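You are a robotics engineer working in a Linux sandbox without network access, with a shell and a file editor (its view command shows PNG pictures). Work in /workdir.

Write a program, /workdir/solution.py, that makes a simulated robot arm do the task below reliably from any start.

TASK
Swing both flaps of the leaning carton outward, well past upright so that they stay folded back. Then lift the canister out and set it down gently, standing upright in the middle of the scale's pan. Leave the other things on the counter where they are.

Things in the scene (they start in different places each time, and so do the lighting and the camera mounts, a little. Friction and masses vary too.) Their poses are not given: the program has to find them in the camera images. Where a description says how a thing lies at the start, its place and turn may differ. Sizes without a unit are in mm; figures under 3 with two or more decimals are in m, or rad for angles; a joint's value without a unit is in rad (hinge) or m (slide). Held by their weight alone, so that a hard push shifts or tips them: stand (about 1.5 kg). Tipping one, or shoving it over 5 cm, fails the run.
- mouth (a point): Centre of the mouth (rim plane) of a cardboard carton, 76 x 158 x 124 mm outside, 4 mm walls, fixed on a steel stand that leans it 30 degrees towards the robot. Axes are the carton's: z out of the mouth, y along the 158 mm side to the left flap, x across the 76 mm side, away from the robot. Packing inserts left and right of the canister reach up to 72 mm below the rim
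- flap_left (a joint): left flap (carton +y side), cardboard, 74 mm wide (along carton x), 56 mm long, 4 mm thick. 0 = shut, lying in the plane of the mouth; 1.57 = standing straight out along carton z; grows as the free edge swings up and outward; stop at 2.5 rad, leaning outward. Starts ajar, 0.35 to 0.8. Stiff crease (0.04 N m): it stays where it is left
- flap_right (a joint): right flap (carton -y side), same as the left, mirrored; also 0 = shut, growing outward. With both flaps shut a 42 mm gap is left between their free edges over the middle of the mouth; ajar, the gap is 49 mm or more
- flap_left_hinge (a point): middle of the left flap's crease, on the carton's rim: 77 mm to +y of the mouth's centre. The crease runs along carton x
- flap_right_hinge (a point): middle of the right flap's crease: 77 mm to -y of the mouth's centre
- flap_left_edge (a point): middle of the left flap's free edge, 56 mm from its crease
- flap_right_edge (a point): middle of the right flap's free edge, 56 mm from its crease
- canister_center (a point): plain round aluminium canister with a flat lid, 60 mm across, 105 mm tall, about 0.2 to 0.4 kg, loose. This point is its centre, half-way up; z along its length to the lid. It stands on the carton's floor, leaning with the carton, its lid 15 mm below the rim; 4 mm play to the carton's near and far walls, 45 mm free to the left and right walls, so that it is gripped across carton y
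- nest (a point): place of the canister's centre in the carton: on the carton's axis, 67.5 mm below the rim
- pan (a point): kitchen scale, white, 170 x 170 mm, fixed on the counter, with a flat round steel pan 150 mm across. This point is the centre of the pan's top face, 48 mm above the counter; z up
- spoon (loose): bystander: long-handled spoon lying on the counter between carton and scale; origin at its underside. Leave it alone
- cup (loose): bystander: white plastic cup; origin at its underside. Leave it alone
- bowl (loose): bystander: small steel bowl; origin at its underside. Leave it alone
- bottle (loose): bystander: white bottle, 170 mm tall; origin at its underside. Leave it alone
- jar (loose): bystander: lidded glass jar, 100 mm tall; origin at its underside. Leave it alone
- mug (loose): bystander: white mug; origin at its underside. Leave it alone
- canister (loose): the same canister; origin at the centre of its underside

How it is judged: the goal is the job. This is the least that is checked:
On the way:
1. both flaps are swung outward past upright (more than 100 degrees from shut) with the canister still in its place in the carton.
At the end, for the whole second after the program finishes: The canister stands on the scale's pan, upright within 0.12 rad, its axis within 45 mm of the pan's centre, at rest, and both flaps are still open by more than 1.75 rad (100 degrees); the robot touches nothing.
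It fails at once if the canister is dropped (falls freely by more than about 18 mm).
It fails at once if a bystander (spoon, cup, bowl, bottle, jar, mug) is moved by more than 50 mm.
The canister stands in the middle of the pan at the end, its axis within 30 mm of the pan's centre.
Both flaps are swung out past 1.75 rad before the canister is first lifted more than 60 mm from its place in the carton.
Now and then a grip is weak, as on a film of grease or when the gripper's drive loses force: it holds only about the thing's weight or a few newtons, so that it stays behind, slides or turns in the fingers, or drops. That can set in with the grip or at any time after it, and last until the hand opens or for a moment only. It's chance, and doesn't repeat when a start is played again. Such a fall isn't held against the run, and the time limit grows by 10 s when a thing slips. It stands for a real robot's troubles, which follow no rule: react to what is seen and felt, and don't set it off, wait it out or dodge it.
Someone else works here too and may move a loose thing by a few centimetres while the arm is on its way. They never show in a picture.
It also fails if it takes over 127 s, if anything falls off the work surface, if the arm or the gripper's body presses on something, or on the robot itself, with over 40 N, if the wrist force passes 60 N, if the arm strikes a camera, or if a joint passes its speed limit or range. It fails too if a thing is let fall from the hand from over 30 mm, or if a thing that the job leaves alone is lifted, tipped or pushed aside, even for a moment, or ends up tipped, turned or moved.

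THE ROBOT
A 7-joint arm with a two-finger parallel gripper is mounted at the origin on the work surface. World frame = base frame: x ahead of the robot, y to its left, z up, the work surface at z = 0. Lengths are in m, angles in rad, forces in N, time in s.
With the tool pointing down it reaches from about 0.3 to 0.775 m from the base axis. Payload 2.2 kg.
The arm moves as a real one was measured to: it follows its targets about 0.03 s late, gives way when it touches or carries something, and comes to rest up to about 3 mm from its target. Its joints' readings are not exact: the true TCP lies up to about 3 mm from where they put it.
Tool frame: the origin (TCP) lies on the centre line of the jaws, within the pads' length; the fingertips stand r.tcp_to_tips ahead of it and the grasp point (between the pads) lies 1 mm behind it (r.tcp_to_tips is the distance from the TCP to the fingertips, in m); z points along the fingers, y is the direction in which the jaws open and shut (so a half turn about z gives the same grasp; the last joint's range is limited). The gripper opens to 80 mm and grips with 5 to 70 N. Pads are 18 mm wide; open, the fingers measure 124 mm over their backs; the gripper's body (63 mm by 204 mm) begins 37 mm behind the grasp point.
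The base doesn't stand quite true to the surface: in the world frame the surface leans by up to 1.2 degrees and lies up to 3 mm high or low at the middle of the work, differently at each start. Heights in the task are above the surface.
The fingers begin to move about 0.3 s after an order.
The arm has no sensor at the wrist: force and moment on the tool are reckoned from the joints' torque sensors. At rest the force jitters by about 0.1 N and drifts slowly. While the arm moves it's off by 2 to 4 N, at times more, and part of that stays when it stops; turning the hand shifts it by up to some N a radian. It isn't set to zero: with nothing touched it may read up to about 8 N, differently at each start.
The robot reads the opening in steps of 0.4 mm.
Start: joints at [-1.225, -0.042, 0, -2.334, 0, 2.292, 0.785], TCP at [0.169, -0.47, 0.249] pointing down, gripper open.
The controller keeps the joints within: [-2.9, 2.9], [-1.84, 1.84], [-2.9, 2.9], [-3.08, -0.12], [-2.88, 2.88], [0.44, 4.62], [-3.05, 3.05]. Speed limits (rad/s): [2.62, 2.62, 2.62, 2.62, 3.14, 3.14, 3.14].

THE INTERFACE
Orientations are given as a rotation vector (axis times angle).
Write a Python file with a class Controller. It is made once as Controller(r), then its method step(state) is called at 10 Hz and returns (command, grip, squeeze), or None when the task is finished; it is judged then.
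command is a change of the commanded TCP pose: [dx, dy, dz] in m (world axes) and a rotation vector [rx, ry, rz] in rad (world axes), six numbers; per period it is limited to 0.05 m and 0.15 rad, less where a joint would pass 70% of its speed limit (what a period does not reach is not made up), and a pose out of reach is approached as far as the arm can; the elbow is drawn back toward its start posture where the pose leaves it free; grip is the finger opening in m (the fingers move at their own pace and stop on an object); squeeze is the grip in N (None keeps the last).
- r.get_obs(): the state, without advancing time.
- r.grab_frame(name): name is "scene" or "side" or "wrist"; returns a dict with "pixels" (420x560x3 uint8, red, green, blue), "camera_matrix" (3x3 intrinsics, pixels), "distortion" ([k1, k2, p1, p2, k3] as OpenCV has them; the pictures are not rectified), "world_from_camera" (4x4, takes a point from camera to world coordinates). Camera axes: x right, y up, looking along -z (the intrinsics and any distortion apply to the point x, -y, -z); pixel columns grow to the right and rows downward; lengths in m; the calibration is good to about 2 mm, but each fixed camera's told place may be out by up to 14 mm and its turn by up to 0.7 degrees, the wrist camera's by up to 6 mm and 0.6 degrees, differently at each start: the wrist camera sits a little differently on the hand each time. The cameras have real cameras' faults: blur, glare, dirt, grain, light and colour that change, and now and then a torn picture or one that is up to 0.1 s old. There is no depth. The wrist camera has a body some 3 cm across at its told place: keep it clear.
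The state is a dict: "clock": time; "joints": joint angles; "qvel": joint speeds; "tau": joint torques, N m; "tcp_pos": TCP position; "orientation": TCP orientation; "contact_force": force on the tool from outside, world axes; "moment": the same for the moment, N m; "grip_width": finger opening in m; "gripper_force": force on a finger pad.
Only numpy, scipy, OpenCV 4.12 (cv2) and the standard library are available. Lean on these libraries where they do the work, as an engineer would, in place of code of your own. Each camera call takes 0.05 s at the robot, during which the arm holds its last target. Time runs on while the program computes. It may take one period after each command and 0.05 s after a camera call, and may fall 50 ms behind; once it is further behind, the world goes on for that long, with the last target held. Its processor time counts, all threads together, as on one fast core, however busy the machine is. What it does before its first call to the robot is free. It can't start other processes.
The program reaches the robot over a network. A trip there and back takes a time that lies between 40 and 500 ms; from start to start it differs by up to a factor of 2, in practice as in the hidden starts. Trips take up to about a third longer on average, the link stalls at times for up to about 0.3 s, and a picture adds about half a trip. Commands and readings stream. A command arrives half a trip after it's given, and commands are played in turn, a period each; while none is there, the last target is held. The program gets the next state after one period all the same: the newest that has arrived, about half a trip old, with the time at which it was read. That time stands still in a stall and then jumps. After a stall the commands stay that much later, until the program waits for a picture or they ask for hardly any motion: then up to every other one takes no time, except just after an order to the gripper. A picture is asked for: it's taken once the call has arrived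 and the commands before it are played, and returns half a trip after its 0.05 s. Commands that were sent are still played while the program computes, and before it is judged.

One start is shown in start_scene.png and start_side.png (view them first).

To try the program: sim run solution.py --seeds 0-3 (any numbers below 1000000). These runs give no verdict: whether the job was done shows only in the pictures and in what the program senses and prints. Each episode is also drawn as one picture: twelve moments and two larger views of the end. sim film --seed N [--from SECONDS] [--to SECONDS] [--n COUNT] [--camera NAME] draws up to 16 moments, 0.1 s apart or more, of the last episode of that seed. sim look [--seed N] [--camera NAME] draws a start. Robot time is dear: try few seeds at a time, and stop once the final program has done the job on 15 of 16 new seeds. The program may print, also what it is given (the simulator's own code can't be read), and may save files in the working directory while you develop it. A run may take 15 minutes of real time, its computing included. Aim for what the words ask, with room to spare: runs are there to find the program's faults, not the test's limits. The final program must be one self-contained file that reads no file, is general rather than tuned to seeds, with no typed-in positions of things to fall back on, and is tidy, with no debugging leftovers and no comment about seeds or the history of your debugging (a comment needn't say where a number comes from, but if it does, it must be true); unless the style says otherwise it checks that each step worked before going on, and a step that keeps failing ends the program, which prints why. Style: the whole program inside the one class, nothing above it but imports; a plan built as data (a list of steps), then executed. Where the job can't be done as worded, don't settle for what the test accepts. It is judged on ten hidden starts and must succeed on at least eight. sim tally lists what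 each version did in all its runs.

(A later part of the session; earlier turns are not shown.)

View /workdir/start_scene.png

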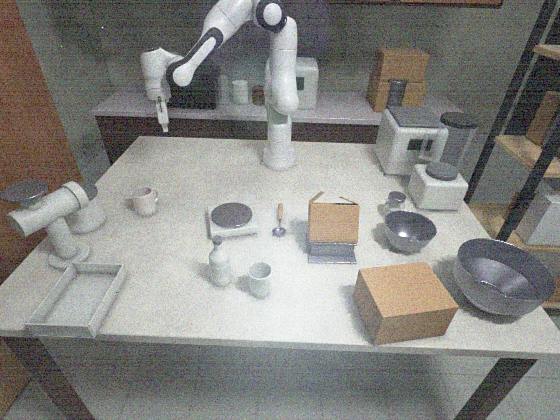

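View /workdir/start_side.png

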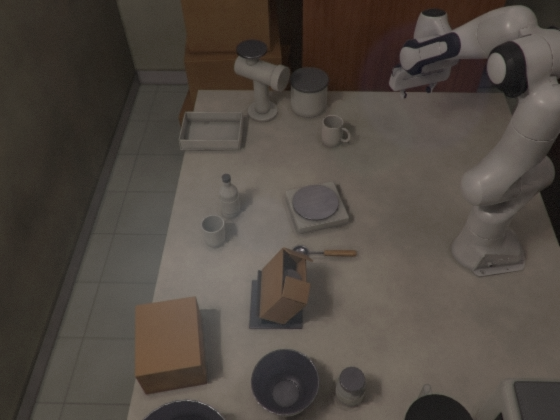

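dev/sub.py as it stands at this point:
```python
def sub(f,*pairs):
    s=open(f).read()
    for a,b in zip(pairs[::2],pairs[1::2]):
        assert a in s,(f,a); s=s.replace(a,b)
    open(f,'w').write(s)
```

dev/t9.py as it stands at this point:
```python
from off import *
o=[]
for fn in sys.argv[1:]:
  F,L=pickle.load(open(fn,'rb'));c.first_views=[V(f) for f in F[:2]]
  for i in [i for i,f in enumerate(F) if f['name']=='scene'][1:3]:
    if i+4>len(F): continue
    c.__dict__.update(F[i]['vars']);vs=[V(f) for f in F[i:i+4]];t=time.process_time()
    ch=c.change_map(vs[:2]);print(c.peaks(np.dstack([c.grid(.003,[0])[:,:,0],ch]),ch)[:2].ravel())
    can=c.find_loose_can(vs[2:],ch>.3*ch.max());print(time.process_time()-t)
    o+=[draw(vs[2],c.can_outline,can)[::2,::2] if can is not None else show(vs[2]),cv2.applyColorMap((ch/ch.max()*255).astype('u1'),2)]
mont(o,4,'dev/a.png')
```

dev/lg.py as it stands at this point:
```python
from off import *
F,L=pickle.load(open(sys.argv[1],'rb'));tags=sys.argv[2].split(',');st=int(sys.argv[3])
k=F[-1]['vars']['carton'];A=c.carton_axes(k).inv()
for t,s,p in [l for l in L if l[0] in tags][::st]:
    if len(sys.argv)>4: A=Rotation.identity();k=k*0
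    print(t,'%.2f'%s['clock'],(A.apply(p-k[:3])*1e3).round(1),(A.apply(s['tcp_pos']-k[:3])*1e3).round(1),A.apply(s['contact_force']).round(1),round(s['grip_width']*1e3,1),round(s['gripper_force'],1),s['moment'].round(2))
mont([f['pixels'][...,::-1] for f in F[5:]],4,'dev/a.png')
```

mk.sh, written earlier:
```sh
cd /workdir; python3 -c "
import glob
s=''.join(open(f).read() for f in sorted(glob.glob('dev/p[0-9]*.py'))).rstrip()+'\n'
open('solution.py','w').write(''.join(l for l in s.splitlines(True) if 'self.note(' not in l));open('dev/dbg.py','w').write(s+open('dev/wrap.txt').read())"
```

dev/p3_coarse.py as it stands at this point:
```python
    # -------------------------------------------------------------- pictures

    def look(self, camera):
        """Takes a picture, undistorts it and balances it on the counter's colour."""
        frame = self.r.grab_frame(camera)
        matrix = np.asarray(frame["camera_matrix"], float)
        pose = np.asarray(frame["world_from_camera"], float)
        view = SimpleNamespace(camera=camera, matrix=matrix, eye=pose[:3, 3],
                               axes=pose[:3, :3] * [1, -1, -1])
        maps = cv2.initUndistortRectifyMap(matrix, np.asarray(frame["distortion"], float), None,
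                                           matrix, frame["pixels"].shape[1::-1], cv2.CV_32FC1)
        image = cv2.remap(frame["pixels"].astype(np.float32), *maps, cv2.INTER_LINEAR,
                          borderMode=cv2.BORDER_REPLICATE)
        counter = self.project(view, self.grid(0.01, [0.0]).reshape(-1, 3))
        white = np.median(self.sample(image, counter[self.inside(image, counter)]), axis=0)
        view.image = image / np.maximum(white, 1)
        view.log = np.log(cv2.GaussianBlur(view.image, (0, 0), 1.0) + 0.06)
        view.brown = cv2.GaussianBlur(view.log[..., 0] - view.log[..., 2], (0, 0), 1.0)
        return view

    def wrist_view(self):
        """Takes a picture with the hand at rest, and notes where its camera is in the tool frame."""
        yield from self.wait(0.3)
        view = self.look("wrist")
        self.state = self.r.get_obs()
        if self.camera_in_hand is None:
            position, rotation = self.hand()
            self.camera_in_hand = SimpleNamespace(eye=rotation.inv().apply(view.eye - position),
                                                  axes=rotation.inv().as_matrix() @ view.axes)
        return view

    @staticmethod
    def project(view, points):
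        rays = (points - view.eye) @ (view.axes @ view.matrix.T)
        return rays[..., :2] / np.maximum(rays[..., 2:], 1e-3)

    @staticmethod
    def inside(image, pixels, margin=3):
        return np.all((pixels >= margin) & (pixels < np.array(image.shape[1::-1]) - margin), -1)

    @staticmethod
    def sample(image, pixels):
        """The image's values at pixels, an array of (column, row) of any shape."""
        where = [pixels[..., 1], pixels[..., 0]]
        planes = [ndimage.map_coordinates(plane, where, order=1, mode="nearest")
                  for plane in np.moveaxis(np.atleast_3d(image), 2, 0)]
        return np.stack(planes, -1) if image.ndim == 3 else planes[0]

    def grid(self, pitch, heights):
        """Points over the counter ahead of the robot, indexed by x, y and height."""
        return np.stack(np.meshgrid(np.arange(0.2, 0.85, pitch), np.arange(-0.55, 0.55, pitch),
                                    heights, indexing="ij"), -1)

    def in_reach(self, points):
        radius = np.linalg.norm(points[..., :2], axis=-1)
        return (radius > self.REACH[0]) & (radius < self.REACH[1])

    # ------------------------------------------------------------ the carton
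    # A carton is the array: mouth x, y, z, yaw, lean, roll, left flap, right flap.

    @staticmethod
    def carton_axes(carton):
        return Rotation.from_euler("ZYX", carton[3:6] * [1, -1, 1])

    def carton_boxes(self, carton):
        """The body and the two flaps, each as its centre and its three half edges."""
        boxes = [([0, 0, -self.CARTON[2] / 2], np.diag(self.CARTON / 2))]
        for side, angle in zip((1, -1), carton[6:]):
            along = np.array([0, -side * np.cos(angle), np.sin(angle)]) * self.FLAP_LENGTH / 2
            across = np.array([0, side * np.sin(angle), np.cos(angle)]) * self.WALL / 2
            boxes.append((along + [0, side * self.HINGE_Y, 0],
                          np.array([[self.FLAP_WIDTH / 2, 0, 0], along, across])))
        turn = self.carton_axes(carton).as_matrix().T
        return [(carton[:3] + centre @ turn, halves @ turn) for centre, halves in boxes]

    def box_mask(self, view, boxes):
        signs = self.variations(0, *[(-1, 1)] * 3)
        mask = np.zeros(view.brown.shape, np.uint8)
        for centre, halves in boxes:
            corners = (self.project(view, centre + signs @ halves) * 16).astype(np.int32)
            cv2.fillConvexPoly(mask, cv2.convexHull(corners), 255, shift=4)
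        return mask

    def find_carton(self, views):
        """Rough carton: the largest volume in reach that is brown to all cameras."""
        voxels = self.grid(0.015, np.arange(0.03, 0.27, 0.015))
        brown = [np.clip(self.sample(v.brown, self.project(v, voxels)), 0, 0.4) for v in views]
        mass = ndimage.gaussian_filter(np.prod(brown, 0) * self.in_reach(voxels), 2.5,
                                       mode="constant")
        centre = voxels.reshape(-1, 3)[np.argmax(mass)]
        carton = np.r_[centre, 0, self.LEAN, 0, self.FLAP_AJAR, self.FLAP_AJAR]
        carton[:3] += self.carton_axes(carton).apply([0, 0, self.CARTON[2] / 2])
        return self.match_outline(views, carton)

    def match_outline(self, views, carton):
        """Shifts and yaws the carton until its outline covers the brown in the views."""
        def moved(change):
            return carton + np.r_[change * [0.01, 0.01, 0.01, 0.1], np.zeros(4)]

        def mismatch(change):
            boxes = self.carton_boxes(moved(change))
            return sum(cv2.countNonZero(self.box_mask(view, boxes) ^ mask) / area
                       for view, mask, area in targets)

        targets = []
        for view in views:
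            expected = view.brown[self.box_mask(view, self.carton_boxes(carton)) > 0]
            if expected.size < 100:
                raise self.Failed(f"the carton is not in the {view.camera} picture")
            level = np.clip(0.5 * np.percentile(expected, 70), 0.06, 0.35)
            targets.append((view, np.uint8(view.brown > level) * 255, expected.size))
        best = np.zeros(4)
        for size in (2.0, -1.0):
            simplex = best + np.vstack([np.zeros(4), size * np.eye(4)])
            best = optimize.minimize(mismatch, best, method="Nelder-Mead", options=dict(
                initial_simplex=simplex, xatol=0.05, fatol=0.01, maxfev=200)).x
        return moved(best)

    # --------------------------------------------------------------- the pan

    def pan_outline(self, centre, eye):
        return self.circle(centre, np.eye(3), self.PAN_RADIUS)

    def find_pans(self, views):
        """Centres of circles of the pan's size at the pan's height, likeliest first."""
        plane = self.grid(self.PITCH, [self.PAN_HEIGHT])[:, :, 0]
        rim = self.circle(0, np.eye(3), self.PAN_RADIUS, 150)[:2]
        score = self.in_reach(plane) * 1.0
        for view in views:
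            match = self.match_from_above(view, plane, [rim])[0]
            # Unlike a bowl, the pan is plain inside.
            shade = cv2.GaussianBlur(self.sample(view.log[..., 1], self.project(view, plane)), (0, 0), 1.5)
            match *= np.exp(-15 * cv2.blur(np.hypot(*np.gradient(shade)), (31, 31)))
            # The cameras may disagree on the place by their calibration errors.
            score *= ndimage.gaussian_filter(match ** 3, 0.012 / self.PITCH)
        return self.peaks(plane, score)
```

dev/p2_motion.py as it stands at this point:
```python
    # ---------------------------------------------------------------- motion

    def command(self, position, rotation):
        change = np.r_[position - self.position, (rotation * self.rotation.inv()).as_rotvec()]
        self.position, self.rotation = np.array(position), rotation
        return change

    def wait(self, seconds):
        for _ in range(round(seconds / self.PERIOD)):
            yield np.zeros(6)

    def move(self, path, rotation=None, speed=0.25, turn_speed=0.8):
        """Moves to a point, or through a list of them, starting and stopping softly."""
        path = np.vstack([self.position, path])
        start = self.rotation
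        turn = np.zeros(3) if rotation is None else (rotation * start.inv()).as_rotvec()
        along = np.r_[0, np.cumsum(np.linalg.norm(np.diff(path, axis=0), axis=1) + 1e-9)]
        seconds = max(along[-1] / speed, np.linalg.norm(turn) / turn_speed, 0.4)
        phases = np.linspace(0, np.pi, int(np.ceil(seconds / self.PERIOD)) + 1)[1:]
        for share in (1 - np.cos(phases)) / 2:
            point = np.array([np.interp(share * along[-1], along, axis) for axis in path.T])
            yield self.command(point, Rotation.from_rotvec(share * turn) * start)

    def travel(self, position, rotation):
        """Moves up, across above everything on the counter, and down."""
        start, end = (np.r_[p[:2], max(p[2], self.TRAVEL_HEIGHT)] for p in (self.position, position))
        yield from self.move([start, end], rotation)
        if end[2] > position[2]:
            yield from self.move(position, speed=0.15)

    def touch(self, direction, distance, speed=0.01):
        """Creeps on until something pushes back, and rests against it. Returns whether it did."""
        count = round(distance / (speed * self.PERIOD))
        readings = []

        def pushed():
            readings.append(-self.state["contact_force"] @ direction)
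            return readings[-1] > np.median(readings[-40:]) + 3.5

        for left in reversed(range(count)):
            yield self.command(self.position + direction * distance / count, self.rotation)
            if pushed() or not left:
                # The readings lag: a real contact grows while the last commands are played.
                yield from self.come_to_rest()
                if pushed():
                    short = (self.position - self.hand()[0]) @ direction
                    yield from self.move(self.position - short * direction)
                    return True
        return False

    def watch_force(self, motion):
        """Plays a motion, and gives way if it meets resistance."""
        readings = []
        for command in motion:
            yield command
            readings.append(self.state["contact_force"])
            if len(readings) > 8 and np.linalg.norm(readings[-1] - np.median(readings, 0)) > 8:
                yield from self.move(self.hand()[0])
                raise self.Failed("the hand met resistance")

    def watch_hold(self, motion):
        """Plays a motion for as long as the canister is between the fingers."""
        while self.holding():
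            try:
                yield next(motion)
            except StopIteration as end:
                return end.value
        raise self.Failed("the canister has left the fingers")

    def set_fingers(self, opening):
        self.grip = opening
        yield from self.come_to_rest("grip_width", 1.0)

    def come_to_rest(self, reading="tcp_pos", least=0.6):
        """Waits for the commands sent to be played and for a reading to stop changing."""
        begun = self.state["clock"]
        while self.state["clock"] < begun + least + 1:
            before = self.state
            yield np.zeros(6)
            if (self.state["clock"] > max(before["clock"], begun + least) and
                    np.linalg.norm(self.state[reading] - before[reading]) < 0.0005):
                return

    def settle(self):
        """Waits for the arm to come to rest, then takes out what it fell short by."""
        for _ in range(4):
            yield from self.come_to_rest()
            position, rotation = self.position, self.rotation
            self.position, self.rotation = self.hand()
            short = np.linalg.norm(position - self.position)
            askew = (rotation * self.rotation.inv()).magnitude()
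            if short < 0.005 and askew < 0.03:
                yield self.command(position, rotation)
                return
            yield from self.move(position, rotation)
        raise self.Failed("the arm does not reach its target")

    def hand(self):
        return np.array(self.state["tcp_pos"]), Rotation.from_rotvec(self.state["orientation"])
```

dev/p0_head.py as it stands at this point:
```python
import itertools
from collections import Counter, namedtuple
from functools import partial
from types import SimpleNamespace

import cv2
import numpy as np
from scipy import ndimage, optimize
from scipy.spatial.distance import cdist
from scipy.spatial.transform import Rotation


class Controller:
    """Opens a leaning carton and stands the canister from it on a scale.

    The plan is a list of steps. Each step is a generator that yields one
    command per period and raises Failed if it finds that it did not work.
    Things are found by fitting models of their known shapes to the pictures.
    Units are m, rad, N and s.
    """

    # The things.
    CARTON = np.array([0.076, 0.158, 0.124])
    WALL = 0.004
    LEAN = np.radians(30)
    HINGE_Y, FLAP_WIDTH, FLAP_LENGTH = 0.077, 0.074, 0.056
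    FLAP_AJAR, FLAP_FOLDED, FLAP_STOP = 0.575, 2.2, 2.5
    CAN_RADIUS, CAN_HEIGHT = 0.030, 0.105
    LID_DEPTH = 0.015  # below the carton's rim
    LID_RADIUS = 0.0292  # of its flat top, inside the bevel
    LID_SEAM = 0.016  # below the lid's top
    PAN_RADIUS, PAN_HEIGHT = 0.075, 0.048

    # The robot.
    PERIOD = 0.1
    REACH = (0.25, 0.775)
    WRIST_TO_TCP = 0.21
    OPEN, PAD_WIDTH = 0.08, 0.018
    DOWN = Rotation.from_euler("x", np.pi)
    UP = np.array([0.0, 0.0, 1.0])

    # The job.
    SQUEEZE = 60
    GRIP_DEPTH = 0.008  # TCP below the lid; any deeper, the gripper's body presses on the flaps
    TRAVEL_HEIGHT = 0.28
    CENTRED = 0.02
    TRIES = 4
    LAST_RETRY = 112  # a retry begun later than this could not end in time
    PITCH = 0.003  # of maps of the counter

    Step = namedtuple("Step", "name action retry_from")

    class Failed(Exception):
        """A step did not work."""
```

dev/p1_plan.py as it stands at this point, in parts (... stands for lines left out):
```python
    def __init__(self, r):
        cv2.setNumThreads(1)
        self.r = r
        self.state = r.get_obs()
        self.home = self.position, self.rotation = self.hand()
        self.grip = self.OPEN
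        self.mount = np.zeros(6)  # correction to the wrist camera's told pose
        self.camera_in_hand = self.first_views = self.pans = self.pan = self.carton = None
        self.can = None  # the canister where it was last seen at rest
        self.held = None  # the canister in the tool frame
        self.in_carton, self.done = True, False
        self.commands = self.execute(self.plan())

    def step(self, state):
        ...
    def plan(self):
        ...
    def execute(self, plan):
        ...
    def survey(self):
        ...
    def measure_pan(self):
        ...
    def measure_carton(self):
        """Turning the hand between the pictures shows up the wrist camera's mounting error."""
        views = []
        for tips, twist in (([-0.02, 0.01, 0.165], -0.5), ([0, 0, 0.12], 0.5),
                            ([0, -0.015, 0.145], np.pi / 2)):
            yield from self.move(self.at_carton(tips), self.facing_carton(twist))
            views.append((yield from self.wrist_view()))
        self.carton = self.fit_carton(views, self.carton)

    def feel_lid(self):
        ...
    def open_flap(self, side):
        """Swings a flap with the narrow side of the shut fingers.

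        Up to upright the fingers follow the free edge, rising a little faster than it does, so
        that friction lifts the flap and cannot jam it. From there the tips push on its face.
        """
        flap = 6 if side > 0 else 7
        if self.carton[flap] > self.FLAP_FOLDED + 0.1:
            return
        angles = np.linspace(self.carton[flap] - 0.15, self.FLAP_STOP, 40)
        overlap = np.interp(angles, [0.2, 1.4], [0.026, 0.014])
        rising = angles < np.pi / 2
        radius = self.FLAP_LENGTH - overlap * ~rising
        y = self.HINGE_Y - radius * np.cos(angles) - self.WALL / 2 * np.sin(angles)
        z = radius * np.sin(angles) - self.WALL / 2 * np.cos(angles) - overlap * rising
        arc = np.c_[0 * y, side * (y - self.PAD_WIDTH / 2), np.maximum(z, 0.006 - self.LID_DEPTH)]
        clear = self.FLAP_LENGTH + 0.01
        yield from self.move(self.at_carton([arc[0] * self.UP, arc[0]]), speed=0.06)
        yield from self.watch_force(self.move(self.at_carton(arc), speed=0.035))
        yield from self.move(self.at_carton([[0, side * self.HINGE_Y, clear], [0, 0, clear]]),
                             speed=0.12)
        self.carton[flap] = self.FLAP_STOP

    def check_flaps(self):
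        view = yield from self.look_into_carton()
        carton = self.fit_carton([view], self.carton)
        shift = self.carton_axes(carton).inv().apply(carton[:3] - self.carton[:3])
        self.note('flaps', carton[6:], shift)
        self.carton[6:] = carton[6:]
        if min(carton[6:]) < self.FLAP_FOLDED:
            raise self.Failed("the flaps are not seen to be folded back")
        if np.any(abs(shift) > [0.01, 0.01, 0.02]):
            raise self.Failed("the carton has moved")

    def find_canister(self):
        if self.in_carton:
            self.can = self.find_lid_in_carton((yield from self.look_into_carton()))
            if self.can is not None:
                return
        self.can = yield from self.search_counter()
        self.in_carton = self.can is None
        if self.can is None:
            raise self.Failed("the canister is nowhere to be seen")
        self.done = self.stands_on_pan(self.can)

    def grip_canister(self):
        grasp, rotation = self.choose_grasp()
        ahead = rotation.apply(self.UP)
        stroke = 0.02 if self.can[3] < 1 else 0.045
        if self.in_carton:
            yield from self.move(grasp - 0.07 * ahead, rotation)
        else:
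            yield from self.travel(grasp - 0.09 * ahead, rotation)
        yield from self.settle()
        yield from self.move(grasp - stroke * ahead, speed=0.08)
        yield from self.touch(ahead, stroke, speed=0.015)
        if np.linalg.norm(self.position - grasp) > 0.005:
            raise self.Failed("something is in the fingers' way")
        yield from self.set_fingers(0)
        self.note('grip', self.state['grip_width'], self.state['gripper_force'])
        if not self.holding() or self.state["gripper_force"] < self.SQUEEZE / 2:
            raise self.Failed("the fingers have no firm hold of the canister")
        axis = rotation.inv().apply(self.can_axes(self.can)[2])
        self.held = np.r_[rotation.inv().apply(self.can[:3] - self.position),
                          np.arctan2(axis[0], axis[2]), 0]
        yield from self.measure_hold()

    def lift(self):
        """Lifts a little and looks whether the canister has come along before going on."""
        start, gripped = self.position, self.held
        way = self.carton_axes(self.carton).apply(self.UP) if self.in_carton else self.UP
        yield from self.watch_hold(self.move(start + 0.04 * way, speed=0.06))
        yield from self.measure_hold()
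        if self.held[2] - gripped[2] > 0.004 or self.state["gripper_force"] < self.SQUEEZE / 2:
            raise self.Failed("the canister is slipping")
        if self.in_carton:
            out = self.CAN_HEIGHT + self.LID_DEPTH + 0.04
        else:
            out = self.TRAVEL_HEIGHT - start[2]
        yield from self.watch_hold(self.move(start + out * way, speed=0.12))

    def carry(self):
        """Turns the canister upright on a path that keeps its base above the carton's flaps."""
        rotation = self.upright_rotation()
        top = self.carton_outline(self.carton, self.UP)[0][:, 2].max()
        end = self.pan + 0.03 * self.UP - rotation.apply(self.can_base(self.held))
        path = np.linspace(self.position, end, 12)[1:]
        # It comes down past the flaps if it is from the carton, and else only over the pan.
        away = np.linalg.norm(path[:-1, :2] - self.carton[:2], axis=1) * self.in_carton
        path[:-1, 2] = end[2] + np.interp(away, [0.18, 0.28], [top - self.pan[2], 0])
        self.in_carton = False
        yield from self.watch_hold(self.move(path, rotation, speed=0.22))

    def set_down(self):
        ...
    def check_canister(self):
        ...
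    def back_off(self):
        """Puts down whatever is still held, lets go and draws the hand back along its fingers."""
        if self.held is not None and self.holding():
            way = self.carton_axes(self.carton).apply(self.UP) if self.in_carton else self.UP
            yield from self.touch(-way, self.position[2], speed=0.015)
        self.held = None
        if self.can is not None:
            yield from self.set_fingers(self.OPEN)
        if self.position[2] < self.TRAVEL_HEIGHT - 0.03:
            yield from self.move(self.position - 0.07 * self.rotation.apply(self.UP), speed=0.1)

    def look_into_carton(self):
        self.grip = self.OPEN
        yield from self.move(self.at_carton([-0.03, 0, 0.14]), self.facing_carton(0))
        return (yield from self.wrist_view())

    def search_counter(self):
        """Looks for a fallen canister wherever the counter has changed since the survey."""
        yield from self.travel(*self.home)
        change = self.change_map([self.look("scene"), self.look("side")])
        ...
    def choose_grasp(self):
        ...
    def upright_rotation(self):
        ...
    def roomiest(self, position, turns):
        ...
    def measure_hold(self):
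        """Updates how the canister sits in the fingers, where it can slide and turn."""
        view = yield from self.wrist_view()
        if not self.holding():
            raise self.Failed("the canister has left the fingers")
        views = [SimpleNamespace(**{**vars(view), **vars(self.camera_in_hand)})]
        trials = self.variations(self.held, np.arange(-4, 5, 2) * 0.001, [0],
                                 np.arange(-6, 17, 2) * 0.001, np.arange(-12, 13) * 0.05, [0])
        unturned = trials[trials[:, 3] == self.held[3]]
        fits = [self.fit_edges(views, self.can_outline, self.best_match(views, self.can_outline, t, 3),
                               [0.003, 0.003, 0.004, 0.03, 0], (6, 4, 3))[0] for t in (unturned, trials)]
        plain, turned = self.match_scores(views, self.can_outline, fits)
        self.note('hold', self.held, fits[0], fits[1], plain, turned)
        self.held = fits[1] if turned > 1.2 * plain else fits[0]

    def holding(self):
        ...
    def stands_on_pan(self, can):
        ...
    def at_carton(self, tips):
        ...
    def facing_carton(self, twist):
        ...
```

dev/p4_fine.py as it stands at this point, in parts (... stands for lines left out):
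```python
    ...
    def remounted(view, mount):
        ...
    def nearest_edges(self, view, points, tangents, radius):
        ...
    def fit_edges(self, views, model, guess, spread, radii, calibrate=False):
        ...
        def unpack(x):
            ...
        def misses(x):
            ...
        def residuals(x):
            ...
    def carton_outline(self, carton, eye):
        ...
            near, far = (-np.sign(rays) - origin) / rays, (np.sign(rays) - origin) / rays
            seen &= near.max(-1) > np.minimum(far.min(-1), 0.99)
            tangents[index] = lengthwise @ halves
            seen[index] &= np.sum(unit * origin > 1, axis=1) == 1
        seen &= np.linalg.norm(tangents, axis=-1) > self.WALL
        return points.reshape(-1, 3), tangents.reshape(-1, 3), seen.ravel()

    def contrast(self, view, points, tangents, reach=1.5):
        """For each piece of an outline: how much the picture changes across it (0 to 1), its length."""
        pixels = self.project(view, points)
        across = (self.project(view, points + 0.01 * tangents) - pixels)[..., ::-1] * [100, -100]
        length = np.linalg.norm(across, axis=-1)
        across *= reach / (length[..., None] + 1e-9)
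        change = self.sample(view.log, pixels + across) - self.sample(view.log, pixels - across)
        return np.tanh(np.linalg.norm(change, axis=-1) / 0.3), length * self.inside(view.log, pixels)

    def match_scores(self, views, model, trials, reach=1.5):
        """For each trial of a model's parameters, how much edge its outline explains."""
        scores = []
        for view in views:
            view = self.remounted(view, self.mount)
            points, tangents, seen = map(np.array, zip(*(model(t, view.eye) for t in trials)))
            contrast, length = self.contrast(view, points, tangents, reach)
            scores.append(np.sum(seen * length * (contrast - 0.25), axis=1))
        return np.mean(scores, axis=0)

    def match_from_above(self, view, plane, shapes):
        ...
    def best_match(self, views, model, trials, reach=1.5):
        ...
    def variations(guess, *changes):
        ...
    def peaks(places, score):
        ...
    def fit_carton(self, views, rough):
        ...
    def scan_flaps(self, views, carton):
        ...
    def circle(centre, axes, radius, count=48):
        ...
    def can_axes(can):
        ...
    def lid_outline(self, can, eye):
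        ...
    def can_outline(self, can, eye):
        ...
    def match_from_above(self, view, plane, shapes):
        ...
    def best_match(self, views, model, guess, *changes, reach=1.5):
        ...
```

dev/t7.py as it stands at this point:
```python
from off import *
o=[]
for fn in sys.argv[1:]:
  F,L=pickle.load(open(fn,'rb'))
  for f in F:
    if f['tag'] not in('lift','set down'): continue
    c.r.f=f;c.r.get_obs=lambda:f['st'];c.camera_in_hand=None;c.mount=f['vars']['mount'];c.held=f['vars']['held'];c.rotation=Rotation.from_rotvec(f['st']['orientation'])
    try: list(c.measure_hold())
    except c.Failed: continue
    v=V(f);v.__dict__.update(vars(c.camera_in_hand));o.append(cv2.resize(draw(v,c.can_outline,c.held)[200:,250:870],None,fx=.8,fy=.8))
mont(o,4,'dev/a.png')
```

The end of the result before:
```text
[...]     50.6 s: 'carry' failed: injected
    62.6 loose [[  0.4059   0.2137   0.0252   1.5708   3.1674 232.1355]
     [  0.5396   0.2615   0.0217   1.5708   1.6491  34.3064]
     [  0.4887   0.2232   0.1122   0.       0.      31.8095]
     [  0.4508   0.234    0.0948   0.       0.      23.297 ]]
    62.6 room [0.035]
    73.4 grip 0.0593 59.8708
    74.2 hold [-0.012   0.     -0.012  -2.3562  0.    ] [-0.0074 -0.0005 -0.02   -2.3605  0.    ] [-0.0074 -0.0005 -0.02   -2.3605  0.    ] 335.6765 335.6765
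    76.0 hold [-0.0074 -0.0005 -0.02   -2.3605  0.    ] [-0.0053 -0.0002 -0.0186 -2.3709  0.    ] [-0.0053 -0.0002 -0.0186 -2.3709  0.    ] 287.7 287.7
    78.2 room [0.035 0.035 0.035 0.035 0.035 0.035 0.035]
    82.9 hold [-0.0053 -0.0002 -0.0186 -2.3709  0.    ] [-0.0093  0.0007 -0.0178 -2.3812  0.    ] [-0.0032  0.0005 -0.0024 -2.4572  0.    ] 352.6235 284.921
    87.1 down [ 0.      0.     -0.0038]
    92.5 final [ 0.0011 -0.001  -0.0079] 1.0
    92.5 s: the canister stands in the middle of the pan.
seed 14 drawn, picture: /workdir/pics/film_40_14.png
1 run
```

```bash
cd /workdir; python3 dev/t7.py data/r_5d25ac.pkl data/r_35c7b9.pkl; python3 - <<'E'
import pickle,glob,numpy as np
lim=np.array([2.62]*4+[3.14]*3)
lo=np.array([-2.9,-1.84,-2.9,-3.08,-2.88,.44,-3.05]);hi=np.array([2.9,1.84,2.9,-.12,2.88,4.62,3.05])
for fn in glob.glob('data/r_*'):
    F,L=pickle.load(open(fn,'rb'));v=np.array([abs(l[1]['qvel'])/lim for l in L]);i,j=np.unravel_index(v.argmax(),v.shape)
    q=np.array([l[1]['joints'] for l in L]);m=np.minimum(q-lo,hi-q);a,b=np.unravel_index(m.argmin(),m.shape)
    print(fn,v.max().round(2),j+1,L[i][0],round(L[i][1]['clock'],1),L[i][1]['joints'].round(1),'| margin',m.min().round(2),b+1,L[a][0], '| minF',min([l[1]['gripper_force'] for l in L if l[0] in('lift','carry')] or [0]).__round__(1))
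E
```

View /workdir/dev/a.png

```text
hold [-0.0011  0.0009 -0.0063 -3.1523  0.    ] [-0.001   0.0001 -0.0062 -3.1582  0.    ] [-0.001   0.0001 -0.0062 -3.1582  0.    ] 351.41694702675517 351.41694702675517
hold [-0.0009  0.0007 -0.0058 -3.1629  0.    ] [-0.0054  0.0011  0.0074 -3.1567  0.    ] [-0.0066  0.001  -0.0058 -2.7173  0.    ] 81.652548104314 164.58856584898925
hold [ 0.0002  0.0011 -0.0084 -3.1551  0.    ] [-0.0004  0.0005 -0.0088 -3.1458  0.    ] [-0.0006  0.0006 -0.0089 -3.1429  0.    ] 460.6953776127038 425.3300143884812
hold [-0.0074 -0.0005 -0.02   -2.3605  0.    ] [-0.0073 -0.0001 -0.0159 -2.3565  0.    ] [-0.0099 -0.0001 -0.0133 -2.2595  0.    ] 274.41812157024367 308.619569200161
hold [-0.0053 -0.0002 -0.0186 -2.3709  0.    ] [-0.0107  0.0007 -0.0161 -2.3575  0.    ] [-0.0011  0.0002 -0.0021 -2.4595  0.    ] 354.7849635032361 290.5038952203152
data/r_219a3d.pkl 0.63 7 measure carton 5.8 [-0.3 -0.3  0.5 -2.6  0.   2.7  1.6] | margin 0.42 4 measure carton | minF 60.0
data/r_802486.pkl 0.42 4 measure carton 6.5 [-0.   0.2  0.2 -1.9 -0.   2.3  1. ] | margin 0.53 4 measure pan | minF 60.0
data/r_197b6c.pkl 0.69 5 grip 32.4 [-0.2 -0.2  0.4 -2.7 -0.8  2.9  2. ] | margin 0.25 4 measure carton | minF 60.0
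data/r_0c0aca.pkl 0.45 7 measure carton 14.4 [-0.3 -0.1  0.1 -2.5 -0.5  2.9  0.9] | margin 0.47 4 measure pan | minF 0
data/r_dc077e.pkl 0.51 2 grip 34.0 [-0.3 -0.   0.  -2.6  0.3  3.1  0.5] | margin 0.39 4 measure carton | minF 60.0
data/r_f7f02f.pkl 0.44 2 grip 34.0 [-0.3 -0.1  0.  -2.5  0.8  2.8 -0.5] | margin 0.37 4 measure carton | minF 33.0
data/r_5195fb.pkl 0.49 2 grip 34.5 [-0.3  0.1  0.1 -2.4  0.9  3.  -0.3] | margin 0.43 4 measure carton | minF 60.0
data/r_2198bd.pkl 0.66 1 open right flap 28.6 [ 0.9 -0.3 -1.3 -2.7  0.4  3.  -1.9] | margin 0.06 4 measure carton | minF 0.0
data/r_392e79.pkl 0.76 1 grip 33.0 [-0.2 -0.3  0.5 -2.8 -0.4  3.1  1.5] | margin -0.0 4 find canister | minF 0.0
data/r_0453c7.pkl 0.41 7 measure carton 9.7 [-0.1 -0.  -0.1 -2.4  0.6  2.8 -0.1] | margin 0.39 4 measure pan | minF 60.0
data/r_ba8cc2.pkl 0.72 5 lift 44.6 [-1.6  0.   1.1 -2.6  0.6  3.1  0.1] | margin 0.31 4 measure carton | minF 60.0
data/r_3916e3.pkl 0.52 2 grip 48.6 [ 0.3  0.1 -0.5 -2.4 -0.5  3.   1.4] | margin 0.47 4 measure pan | minF 0.0
data/r_586fcd.pkl 0.57 7 measure carton 6.2 [-0.2 -0.3  0.6 -2.6  0.1  2.7  1.5] | margin 0.45 4 measure carton | minF 60.0
data/r_5d25ac.pkl 0.77 4 check canister 54.8 [ 0.2  1.3  0.  -0.3 -0.   1.1  0.8] | margin -0.0 4 find canister | minF 5.0
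data/r_35c7b9.pkl 0.9 2 find canister 54.4 [-0.4 -1.3  1.2 -3.1  1.4  2.5  0.8] | margin -0.0 4 find canister | minF 0.0
```

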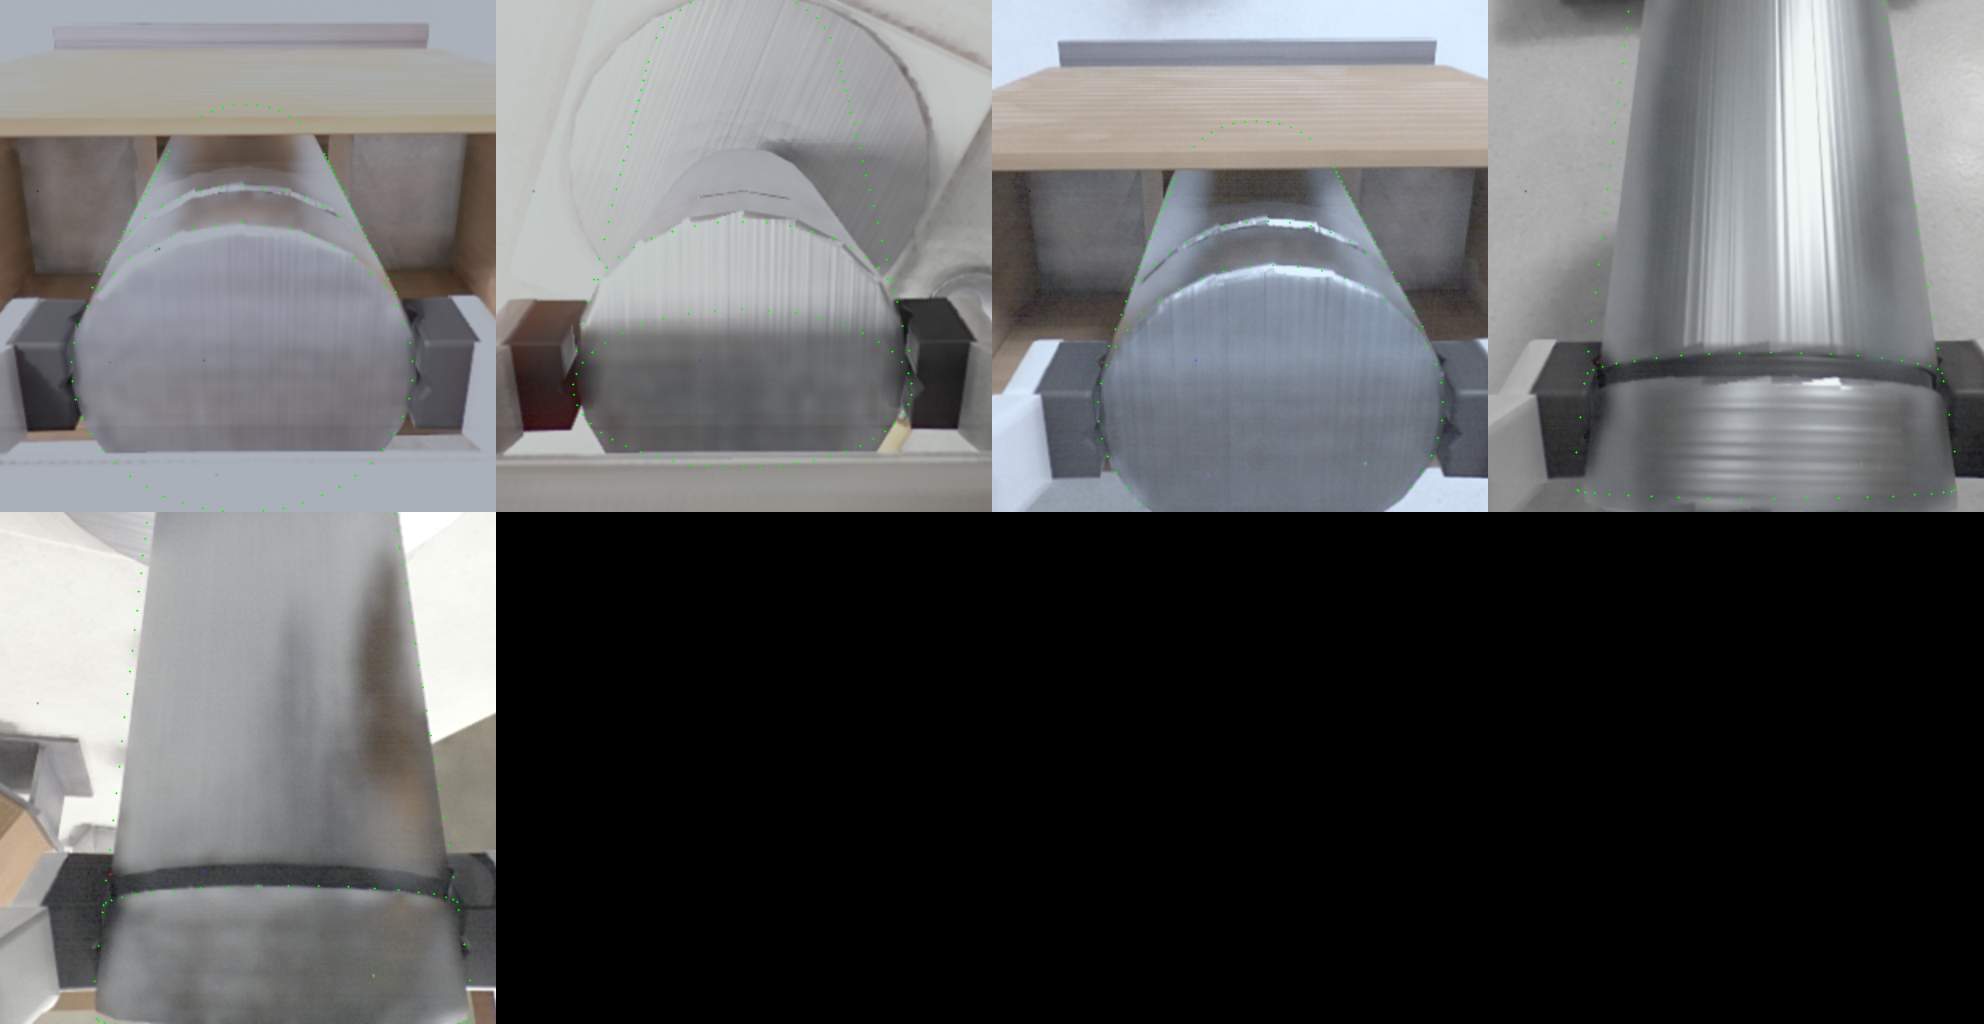

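```bash
cd /workdir; python3 - <<'E'
import sys;sys.path.insert(0,'dev')
from sub import sub
sub('dev/p3_coarse.py',"""            best = optimize.minimize(mismatch, best, method="Nelder-Mead", options=dict(
                initial_simplex=simplex, xatol=0.05, fatol=0.01, maxfev=200)).x
""","""            options = dict(initial_simplex=simplex, xatol=0.05, fatol=0.01, maxfev=200)
            best = optimize.minimize(mismatch, best, method="Nelder-Mead", bounds=[(-8, 8)] * 4,
                                     options=options).x
""")
sub('dev/p2_motion.py',"""        \"\"\"Moves up, across above everything on the counter, and down.\"\"\"
        start, end = (np.r_[p[:2], max(p[2], self.TRAVEL_HEIGHT)] for p in (self.position, position))
        yield from self.move([start, end], rotation)
        if end[2] > position[2]:
""","""        \"\"\"Moves up, round the robot's base above everything on the counter, and down.\"\"\"
        ends = [(np.hypot(x, y), np.arctan2(y, x), max(z, self.TRAVEL_HEIGHT))
                for x, y, z in (self.position, position)]
        radius, bearing, height = np.linspace(*ends, 20).T
        yield from self.move(np.c_[radius * np.cos(bearing), radius * np.sin(bearing), height], rotation)
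        if position[2] < self.TRAVEL_HEIGHT:
""","        seconds = max(along[-1] / speed, np.linalg.norm(turn) / turn_speed, 0.4)\n","""        seconds = max(along[-1] / speed, np.pi * np.sqrt(along[-1] / 2 / self.ACCELERATION),
                      np.linalg.norm(turn) / turn_speed, 0.3)
""")
sub('dev/p0_head.py',"    PERIOD = 0.1\n","    PERIOD = 0.1\n    ACCELERATION = 0.6\n")
sub('dev/p1_plan.py',"self.move(self.at_carton(tips), self.facing_carton(twist))\n            views.append((yield from self.wrist_view()))","XX",
"            yield from XX","            views.append((yield from self.view_carton(tips, twist)))",
"""    def look_into_carton(self):
        self.grip = self.OPEN
        yield from self.move(self.at_carton([-0.03, 0, 0.14]), self.facing_carton(0))
""","""    def view_carton(self, tips=(-0.03, 0, 0.14), twist=0):
        \"\"\"A wrist picture of the mouth, from further out if the elbow would fold too far.\"\"\"
        self.grip = self.OPEN
        further = np.interp(np.linalg.norm(self.carton[:2]), [0.45, 0.56], [0.045, 0])
        yield from self.move(self.at_carton(np.add(tips, [further, 0, 0])), self.facing_carton(twist))
""","self.look_into_carton()","self.view_carton()",
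"""                             speed=0.12)
        self.carton[flap]""","""                             speed=0.1)
        yield from self.settle()
        self.carton[flap]""",
"self.LID_DEPTH + 0.04","self.LID_DEPTH + 0.025","start + out * way, speed=0.12","start + out * way, speed=0.09",
"np.linspace(self.position, end, 12)[1:]","np.linspace(self.position, end, 12)",
"""        axis = rotation.inv().apply(self.can_axes(self.can)[2])
        self.held = np.r_[rotation.inv().apply(self.can[:3] - self.position),
                          np.arctan2(axis[0], axis[2]), 0]
""","""        # In a weak grip its weight can turn it, from how it was gripped to hanging plumb.
        axes = rotation.inv().apply([self.can_axes(self.can)[2], self.UP])
        self.swing = np.arctan2(axes[:, 0], axes[:, 2]) % (2 * np.pi)
        self.held = np.r_[rotation.inv().apply(self.can[:3] - self.position), self.swing[0], 0]
""","        self.in_carton, self.done","        self.swing = None  # the tilts in the tool frame between which it can turn\n        self.in_carton, self.done",
"""        trials = self.variations(self.held, np.arange(-4, 5, 2) * 0.001, [0],
                                 np.arange(-6, 17, 2) * 0.001, np.arange(-12, 13) * 0.05, [0])
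        unturned = trials[trials[:, 3] == self.held[3]]
        fits = [self.fit_edges(views, self.can_outline, self.best_match(views, self.can_outline, t, 3),
                               [0.003, 0.003, 0.004, 0.03, 0], (6, 4, 3))[0] for t in (unturned, trials)]
""","""        fits = []
        for turns in ([0], np.arange(min(self.swing), max(self.swing) + 0.03, 0.03) - self.held[3]):
            trials = self.variations(self.held, np.arange(-4, 5, 2) * 0.001, [0],
                                     np.arange(-6, 17, 2) * 0.001, turns, [0])
            guess = self.best_match(views, self.can_outline, trials, 3)
            fits.append(self.fit_edges(views, self.can_outline, guess,
                                       [0.003, 0.003, 0.004, 0.03, 0], (6, 4, 3))[0])
""")
s=open('dev/p4_fine.py').read()
a=s.index("    def contrast(");b=s.index("    def match_scores")
s=s[:a]+'''    def contrast(self, view, points, tangents, reach=1.5):
        """For each piece of an outline: how clearly it lies on an edge (0 to 1), and its length."""
        pixels = self.project(view, points)
        along = 100 * (self.project(view, points + 0.01 * tangents) - pixels)
        length = np.linalg.norm(along, axis=-1)
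        along *= reach / (length[..., None] + 1e-9)
        crosswise, lengthwise = (
            np.linalg.norm(self.sample(view.log, pixels + d) - self.sample(view.log, pixels - d), axis=-1)
            for d in (along[..., ::-1] * [1, -1], along))
        return np.tanh(np.maximum(crosswise - lengthwise, 0) / 0.15), length * self.inside(view.log, pixels)

'''+s[b:]
open('dev/p4_fine.py','w').write(s)
sub('dev/wrap.txt',"'held')","'held','swing')")
sub('dev/t7.py',"    try: list","    c.held[3]%=2*np.pi;c.swing=f['vars'].get('swing',[np.pi,np.pi-.52] if c.held[3]<3.5 else [3.93,2.36])\n    try: list")
sub('dev/t11.py',"c.camera_in_hand=None;","c.camera_in_hand=None;c.held[3]%=2*np.pi;c.swing=[np.pi,np.pi-.52];","[:16]","")
E
sh dev/mk.sh; python3 dev/t7.py data/r_5d25ac.pkl data/r_35c7b9.pkl data/run_1799216430616.pkl;python3 dev/t9.py data/r_2198bd.pkl data/r_392e79.pkl data/r_5d25ac.pkl data/r_35c7b9.pkl data/run_1799216430616.pkl | grep -A1 loose;  OMP_NUM_THREADS=1 python3 dev/t11.py; python3 dev/lg.py data/r_f7f02f.pkl lift,carry 1 | grep -v ' 60.0 \['
```

```text
hold [-0.0011  0.0009 -0.0063  3.1309  0.    ] [-0.001   0.0001 -0.0062  3.125   0.    ] [-0.0011  0.0001 -0.006   3.144   0.    ] 383.31634666231355 391.8080604456359
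hold [-0.0009  0.0007 -0.0058  3.1203  0.    ] [-0.0045  0.0007  0.0056  3.1244  0.    ] [-0.0018  0.0007 -0.0033  2.9808  0.    ] 116.62661014216437 229.236415785365
hold [ 0.0002  0.0011 -0.0084  3.1281  0.    ] [-0.0004  0.0005 -0.0088  3.1374  0.    ] [-0.0006  0.0005 -0.0088  3.1396  0.    ] 464.36586290860396 434.21178490740766
hold [-0.0074 -0.0005 -0.02    3.9227  0.    ] [-0.0073 -0.0001 -0.0159  3.9266  0.    ] [-0.0056 -0.0007 -0.0225  3.825   0.    ] 282.34810220014924 245.46345518618017
hold [-0.0053 -0.0002 -0.0186  3.9123  0.    ] [-0.0107  0.0007 -0.0161  3.9257  0.    ] [-0.0013  0.0001 -0.0023  3.8096  0.    ] 316.4581950282373 265.4739463316597
hold [-0.      0.0001 -0.008   3.1416  0.    ] [-0.0011  0.0003 -0.0041  3.1316  0.    ] [-0.0009  0.0003 -0.0049  3.1238  0.    ] 416.7035593578038 405.91748640010655
hold [-0.002   0.0004 -0.0034  3.1507  0.    ] [-0.0017  0.     -0.0038  3.1398  0.    ] [-0.0014  0.     -0.004   3.1375  0.    ] 468.1844380650175 479.60960371530996
hold [ 0.      0.     -0.017   3.1416  0.    ] [ 0.0014  0.0006 -0.0247  3.1237  0.    ] [ 0.0014  0.0005 -0.0247  3.1234  0.    ] 539.2425715385122 533.3695725522877
hold [ 0.0025  0.0007 -0.0169  2.6901  0.    ] [ 0.0057  0.0006 -0.0238  2.6829  0.    ] [ 0.0015  0.0004 -0.0247  3.1172  0.    ] 319.027211912525 459.7367948229355
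loose [[  0.5064   0.0381   0.106    0.       0.     203.0865]
 [  0.4961  -0.0112   0.0381   1.5708   1.8097  79.2042]
--
loose [[  0.5058   0.0386   0.1046   0.       0.     202.7402]
 [  0.4951  -0.0085   0.0408   1.5708   1.7968  83.201 ]
--
loose [[  0.8131  -0.0827   0.0322   1.5708   5.3877 199.5255]
 [  0.8448  -0.0289   0.1137   0.       0.      89.3345]
--
loose [[ 0.6681 -0.0887  0.0352  1.5708  3.4343 20.4853]
 [ 0.5206 -0.0741  0.0711  1.5708  2.8669 12.0117]
--
loose [[  0.7495   0.1256   0.0776   1.5708   0.2236 167.278 ]
 [  0.7343   0.0635   0.1061   0.       0.      38.3802]
--
loose [[  0.7498   0.1259   0.0784   1.5708   0.2215 167.005 ]
 [  0.7079   0.0024   0.0271   1.5708   4.3299  35.0052]
--
loose [[  0.4059   0.2137   0.0252   1.5708   3.1662 268.6508]
 [  0.5396   0.2615   0.0217   1.5708   1.6491  45.9035]
--
loose [[  0.6256  -0.183    0.1461   0.       0.     137.6105]
 [  0.6525  -0.2103   0.0747   1.5708   0.1889  22.9788]
--
loose [[  0.6253  -0.1831   0.1455   0.       0.     119.2976]
 [  0.6808  -0.2028   0.0813   1.5708   0.2263  63.3507]
0453c7 0 pan 0.83 0 [ 0.651 -0.139  0.151  0.177  0.561  0.481][2.54 2.42] lid 0.0 (-6 -0.01) (-6 -0.01) (-6 0.01) [0.83, 0.89, 1.0, 1.0]
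0453c7 1 pan 0.88 1 [ 0.651 -0.139  0.151  0.177  0.56   0.481][2.54 2.42] lid 0.1 (-6 -0.01) (-6 -0.01) (-6 0.01) [0.83, 0.96, 1.0, 0.96]
0453c7 2 pan 0.75 4 [ 0.651 -0.139  0.152  0.177  0.562  0.481][2.54 2.42] lid 0.1 (-6 -0.01) (-6 -0.01) (-6 0.01) [0.83, 0.97, 1.0, 1.0]
0c0aca 0 pan 0.94 0 [ 0.627 -0.112  0.161 -0.396  0.764  0.822] [0.89]
0c0aca 1 pan 0.92 0  FAIL the carton's outline does not fit the pictures [0.1, 0.25]
0c0aca 2 pan 0.90 0  FAIL the carton's outline does not fit the pictures [0.35, 0.35]
197b6c 0 pan 0.92 0 [ 0.515  0.11   0.156 -0.222  0.792  0.463][2.44 2.55] lid 0.0 (-11 -0.01) (-11 0.01) [0.81, 0.88, 1.0, 0.96]
197b6c 1 pan 0.90 0 [ 0.515  0.11   0.156 -0.222  0.792  0.463][2.44 2.54] lid 0.0 (-11 -0.02) (-11 0.01) [0.81, 0.89, 1.0, 0.98]
197b6c 2 pan 0.79 0 [ 0.515  0.11   0.156 -0.222  0.791  0.463][2.44 2.55] lid 0.0 (-11 -0.02) (-12 0.01) [0.82, 0.89, 1.0, 0.94]
2198bd 0 pan 0.79 0 [ 0.442 -0.107  0.163  0.255  0.696  0.814][2.53 2.47] lid 0.0 (-11 -0.02) [0.78, 0.9, 1.0]
2198bd 1 pan 0.77 4 [ 0.442 -0.107  0.163  0.254  0.696  0.814][2.54 2.47] lid 0.0 (-11 -0.02) [0.78, 0.9, 1.0]
2198bd 2 pan 0.79 1 [ 0.442 -0.107  0.163  0.254  0.695  0.815][2.54 2.47] lid 0.0 (-11 -0.02) [0.78, 0.9, 1.0]
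219a3d 0 pan 1.00 0 [ 0.524  0.132  0.159 -0.398  0.592  0.527][2.49 2.52] lid 0.0 (-13 -0.00) (-13 -0.01) (-16 -0.01) [0.88, 0.8, 1.0, 1.0]
219a3d 1 pan 0.94 0 [ 0.524  0.132  0.159 -0.399  0.593  0.529][2.49 2.52] lid 0.1 (-13 -0.02) (-13 -0.02) (-17 -0.01) [0.89, 0.81, 1.0, 1.0]
219a3d 2 pan 0.96 0 [ 0.524  0.132  0.159 -0.398  0.59   0.528][2.5  2.52] lid 0.0 (-13 -0.00) (-13 -0.01) (-17 -0.01) [0.88, 0.8, 1.0, 1.0]
35c7b9 0 pan 0.88 0 [ 0.588 -0.254  0.158  0.286  0.716  0.618][2.44 2.49] lid 0.0 (-9 -0.00) (-9 -0.00) (-16 0.78) [0.85, 0.92, 0.98, 1.0]
35c7b9 1 pan 0.88 0 [ 0.588 -0.254  0.158  0.286  0.715  0.617][2.42 2.5 ] lid 0.0 (-9 -0.00) (-9 -0.00) (-17 0.78) [0.84, 0.94, 0.98, 1.0]
35c7b9 2 pan 0.88 0 [ 0.588 -0.254  0.158  0.286  0.715  0.619][2.43 2.5 ] lid 0.0 (-9 -0.02) (-9 -0.01) (-15 0.79) [0.85, 0.92, 0.98, 0.9]
3916e3 0 pan 0.94 0  FAIL the carton's outline does not fit the pictures [0.13, 0.44]
3916e3 1 pan 0.90 0 [ 0.627 -0.113  0.161 -0.399  0.78   0.811][2.48 2.48] lid 0.0 (-13 -0.01) FAIL the canister has left the fingers [0.11, 0.79, 0.8, 1.0]
3916e3 2 pan 0.17 146 [ 0.627 -0.113  0.161 -0.399  0.779  0.812][2.49 2.48] lid 0.0 (-13 -0.02) FAIL the canister has left the fingers [0.49, 0.78, 0.8, 1.0]
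392e79 0 pan 0.98 0 [ 0.484  0.133  0.161 -0.019  0.819  0.767][2.5  2.49] lid 0.0 (-11 -0.02) [0.81, 0.87, 1.0]
392e79 1 pan 0.98 0 [ 0.484  0.133  0.161 -0.019  0.821  0.765][2.5  2.49] lid 0.0 (-11 -0.02) [0.81, 0.89, 1.0]
392e79 2 pan 0.94 0 [ 0.484  0.134  0.161 -0.019  0.817  0.767][2.5  2.49] lid 0.0 (-11 -0.02) [0.82, 0.89, 1.0]
5195fb 0 pan 0.71 0 [ 0.571 -0.178  0.16   0.043  0.509  0.63 ][2.48 2.5 ] lid 0.0 (-12 -0.00) (-12 -0.00) [0.89, 0.9, 1.0, 0.96]
5195fb 1 pan 0.77 1 [ 0.571 -0.178  0.16   0.043  0.508  0.631][2.48 2.51] lid 0.0 (-12 -0.00) (-12 0.00) [0.87, 0.89, 1.0, 0.94]
5195fb 2 pan 0.79 3 [ 0.571 -0.178  0.16   0.043  0.509  0.631][2.49 2.5 ] lid 0.0 (-12 -0.00) (-12 0.00) [0.89, 0.89, 1.0, 1.0]
586fcd 0 pan 0.92 0 [ 0.581  0.183  0.156 -0.021  0.513  0.761][2.5  2.48] lid 0.0 (-9 -0.01) (-9 -0.01) (-8 0.00) [0.88, 0.88, 0.96, 1.0]
586fcd 1 pan 0.88 0 [ 0.581  0.183  0.156 -0.021  0.514  0.762][2.49 2.48] lid 0.0 (-9 -0.01) (-9 -0.01) (-8 0.00) [0.83, 0.88, 0.96, 0.98]
586fcd 2 pan 0.98 0 [ 0.581  0.183  0.156 -0.022  0.516  0.762][2.49 2.48] lid 0.0 (-9 -0.01) (-9 -0.01) (-8 0.00) [0.82, 0.89, 0.96, 0.98]
5d25ac 0 pan 0.77 0 [ 0.432 -0.258  0.147  0.184  0.445  0.744][2.57 2.44] lid 0.0 (-7 -0.00) (-6 -0.02) (-3 -0.16) FAIL the canister is not seen standing in the middle of the pan [0.89, 0.93, 0.96, 0.44, 0.44]
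5d25ac 1 pan 0.60 1 [ 0.432 -0.258  0.147  0.185  0.439  0.745][2.56 0.19] lid 0.1 (-7 -0.01) (-6 -0.01) (-3 -0.16) FAIL the canister is not seen standing in the middle of the pan [0.84, 0.83, 1.0, 0.38, 0.38]
5d25ac 2 pan 0.62 0 [ 0.432 -0.258  0.147  0.184  0.442  0.745][2.56 2.46] lid 0.1 (-7 -0.02) (-6 -0.02) (-3 -0.15) FAIL the canister is not seen standing in the middle of the pan [0.88, 0.89, 1.0, 0.33, 0.33]
802486 0 pan 0.88 0 [ 0.588 -0.254  0.158  0.286  0.716  0.618][2.45 2.49] lid 0.0 (-9 -0.01) (-9 0.01) [0.81, 0.87, 0.98, 1.0]
802486 1 pan 0.77 1 [ 0.588 -0.254  0.158  0.286  0.715  0.618][2.45 2.49] lid 0.0 (-9 -0.01) (-9 0.02) [0.81, 0.87, 0.98, 1.0]
802486 2 pan 0.83 0 [ 0.588 -0.254  0.158  0.286  0.715  0.619][2.45 2.49] lid 0.1 (-9 -0.01) (-9 0.02) [0.81, 0.87, 0.98, 0.83]
ba8cc2 0 pan 0.96 0 [ 0.48  -0.307  0.16  -0.382  0.429  0.459][2.42 2.5 ] lid 0.0 (-11 -0.00) (-11 -0.01) (-11 0.00) [0.84, 0.81, 1.0, 1.0]
ba8cc2 1 pan 0.94 0 [ 0.48  -0.307  0.16  -0.382  0.429  0.46 ][2.42 2.5 ] lid 0.0 (-11 -0.01) (-11 -0.00) (-11 0.01) [0.84, 0.84, 1.0, 1.0]
ba8cc2 2 pan 0.96 0 [ 0.48  -0.307  0.16  -0.382  0.429  0.461][2.42 2.5 ] lid 0.0 (-11 -0.00) (-11 0.00) (-11 0.01) [0.86, 0.86, 1.0, 1.0]
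dc077e 0 pan 0.77 0 [ 0.57  -0.174  0.154 -0.268  0.665  0.757][2.46 2.51] lid 0.0 (-9 -0.02) (-9 -0.01) (-9 0.00) [0.84, 0.89, 1.0, 1.0]
dc077e 1 pan 0.73 2 [ 0.57  -0.174  0.154 -0.268  0.664  0.757][2.45 2.51] lid 0.0 (-9 -0.01) (-9 -0.00) (-9 0.00) [0.84, 0.89, 1.0, 1.0]
dc077e 2 pan 0.73 1 [ 0.57  -0.174  0.154 -0.268  0.665  0.758][2.45 2.51] lid 0.0 (-9 -0.01) (-9 -0.00) (-9 0.00) [0.84, 0.89, 1.0, 1.0]
f7f02f 0 pan 0.98 0 [ 0.554 -0.159  0.156  0.247  0.634  0.749][2.53 2.43] lid 0.0 (-9 -0.01) (-9 0.01) [0.87, 0.9, 0.98, 0.94]
f7f02f 1 pan 0.98 0 [ 0.554 -0.159  0.156  0.247  0.635  0.749][2.53 2.42] lid 0.0 (-9 -0.00) (-9 0.01) [0.89, 0.92, 0.98, 0.94]
f7f02f 2 pan 0.98 0 [ 0.554 -0.159  0.156  0.247  0.634  0.749][2.53 2.43] lid 0.0 (-9 -0.01) (-9 0.01) [0.88, 0.9, 0.98, 0.94]
lift 38.73 [ -1.9  -0.7 -15.5] [ -1.4  -0.8 -22.7] [-0.4  1.3  0.3] 59.3 33.4 [0.02 0.79 0.  ]
lift 38.82 [-1.9 -0.7 -7.5] [ -1.4  -0.8 -22.7] [-0.5  1.1  0.2] 59.3 33.0 [ 0.02  0.77 -0.  ]
lift 38.92 [-1.9 -0.7  1.4] [ -1.4  -0.8 -22.7] [-0.7  1.   0.1] 59.3 33.0 [ 0.02  0.79 -0.01]
lift 39.01 [-1.9 -0.7  9.5] [ -1.4  -0.8 -22.7] [-0.5  1.3  0.2] 59.3 33.0 [0.02 0.78 0.01]
lift 39.11 [-1.9 -0.7 15. ] [ -1.4  -0.9 -22.6] [-0.2  0.9 -2.3] 59.3 33.0 [0.03 0.68 0.01]
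lift 39.21 [-1.9 -0.7 17. ] [ -1.6  -1.2 -21. ] [-1.1  1.2 -3.3] 59.3 33.0 [0.06 0.84 0.05]
```

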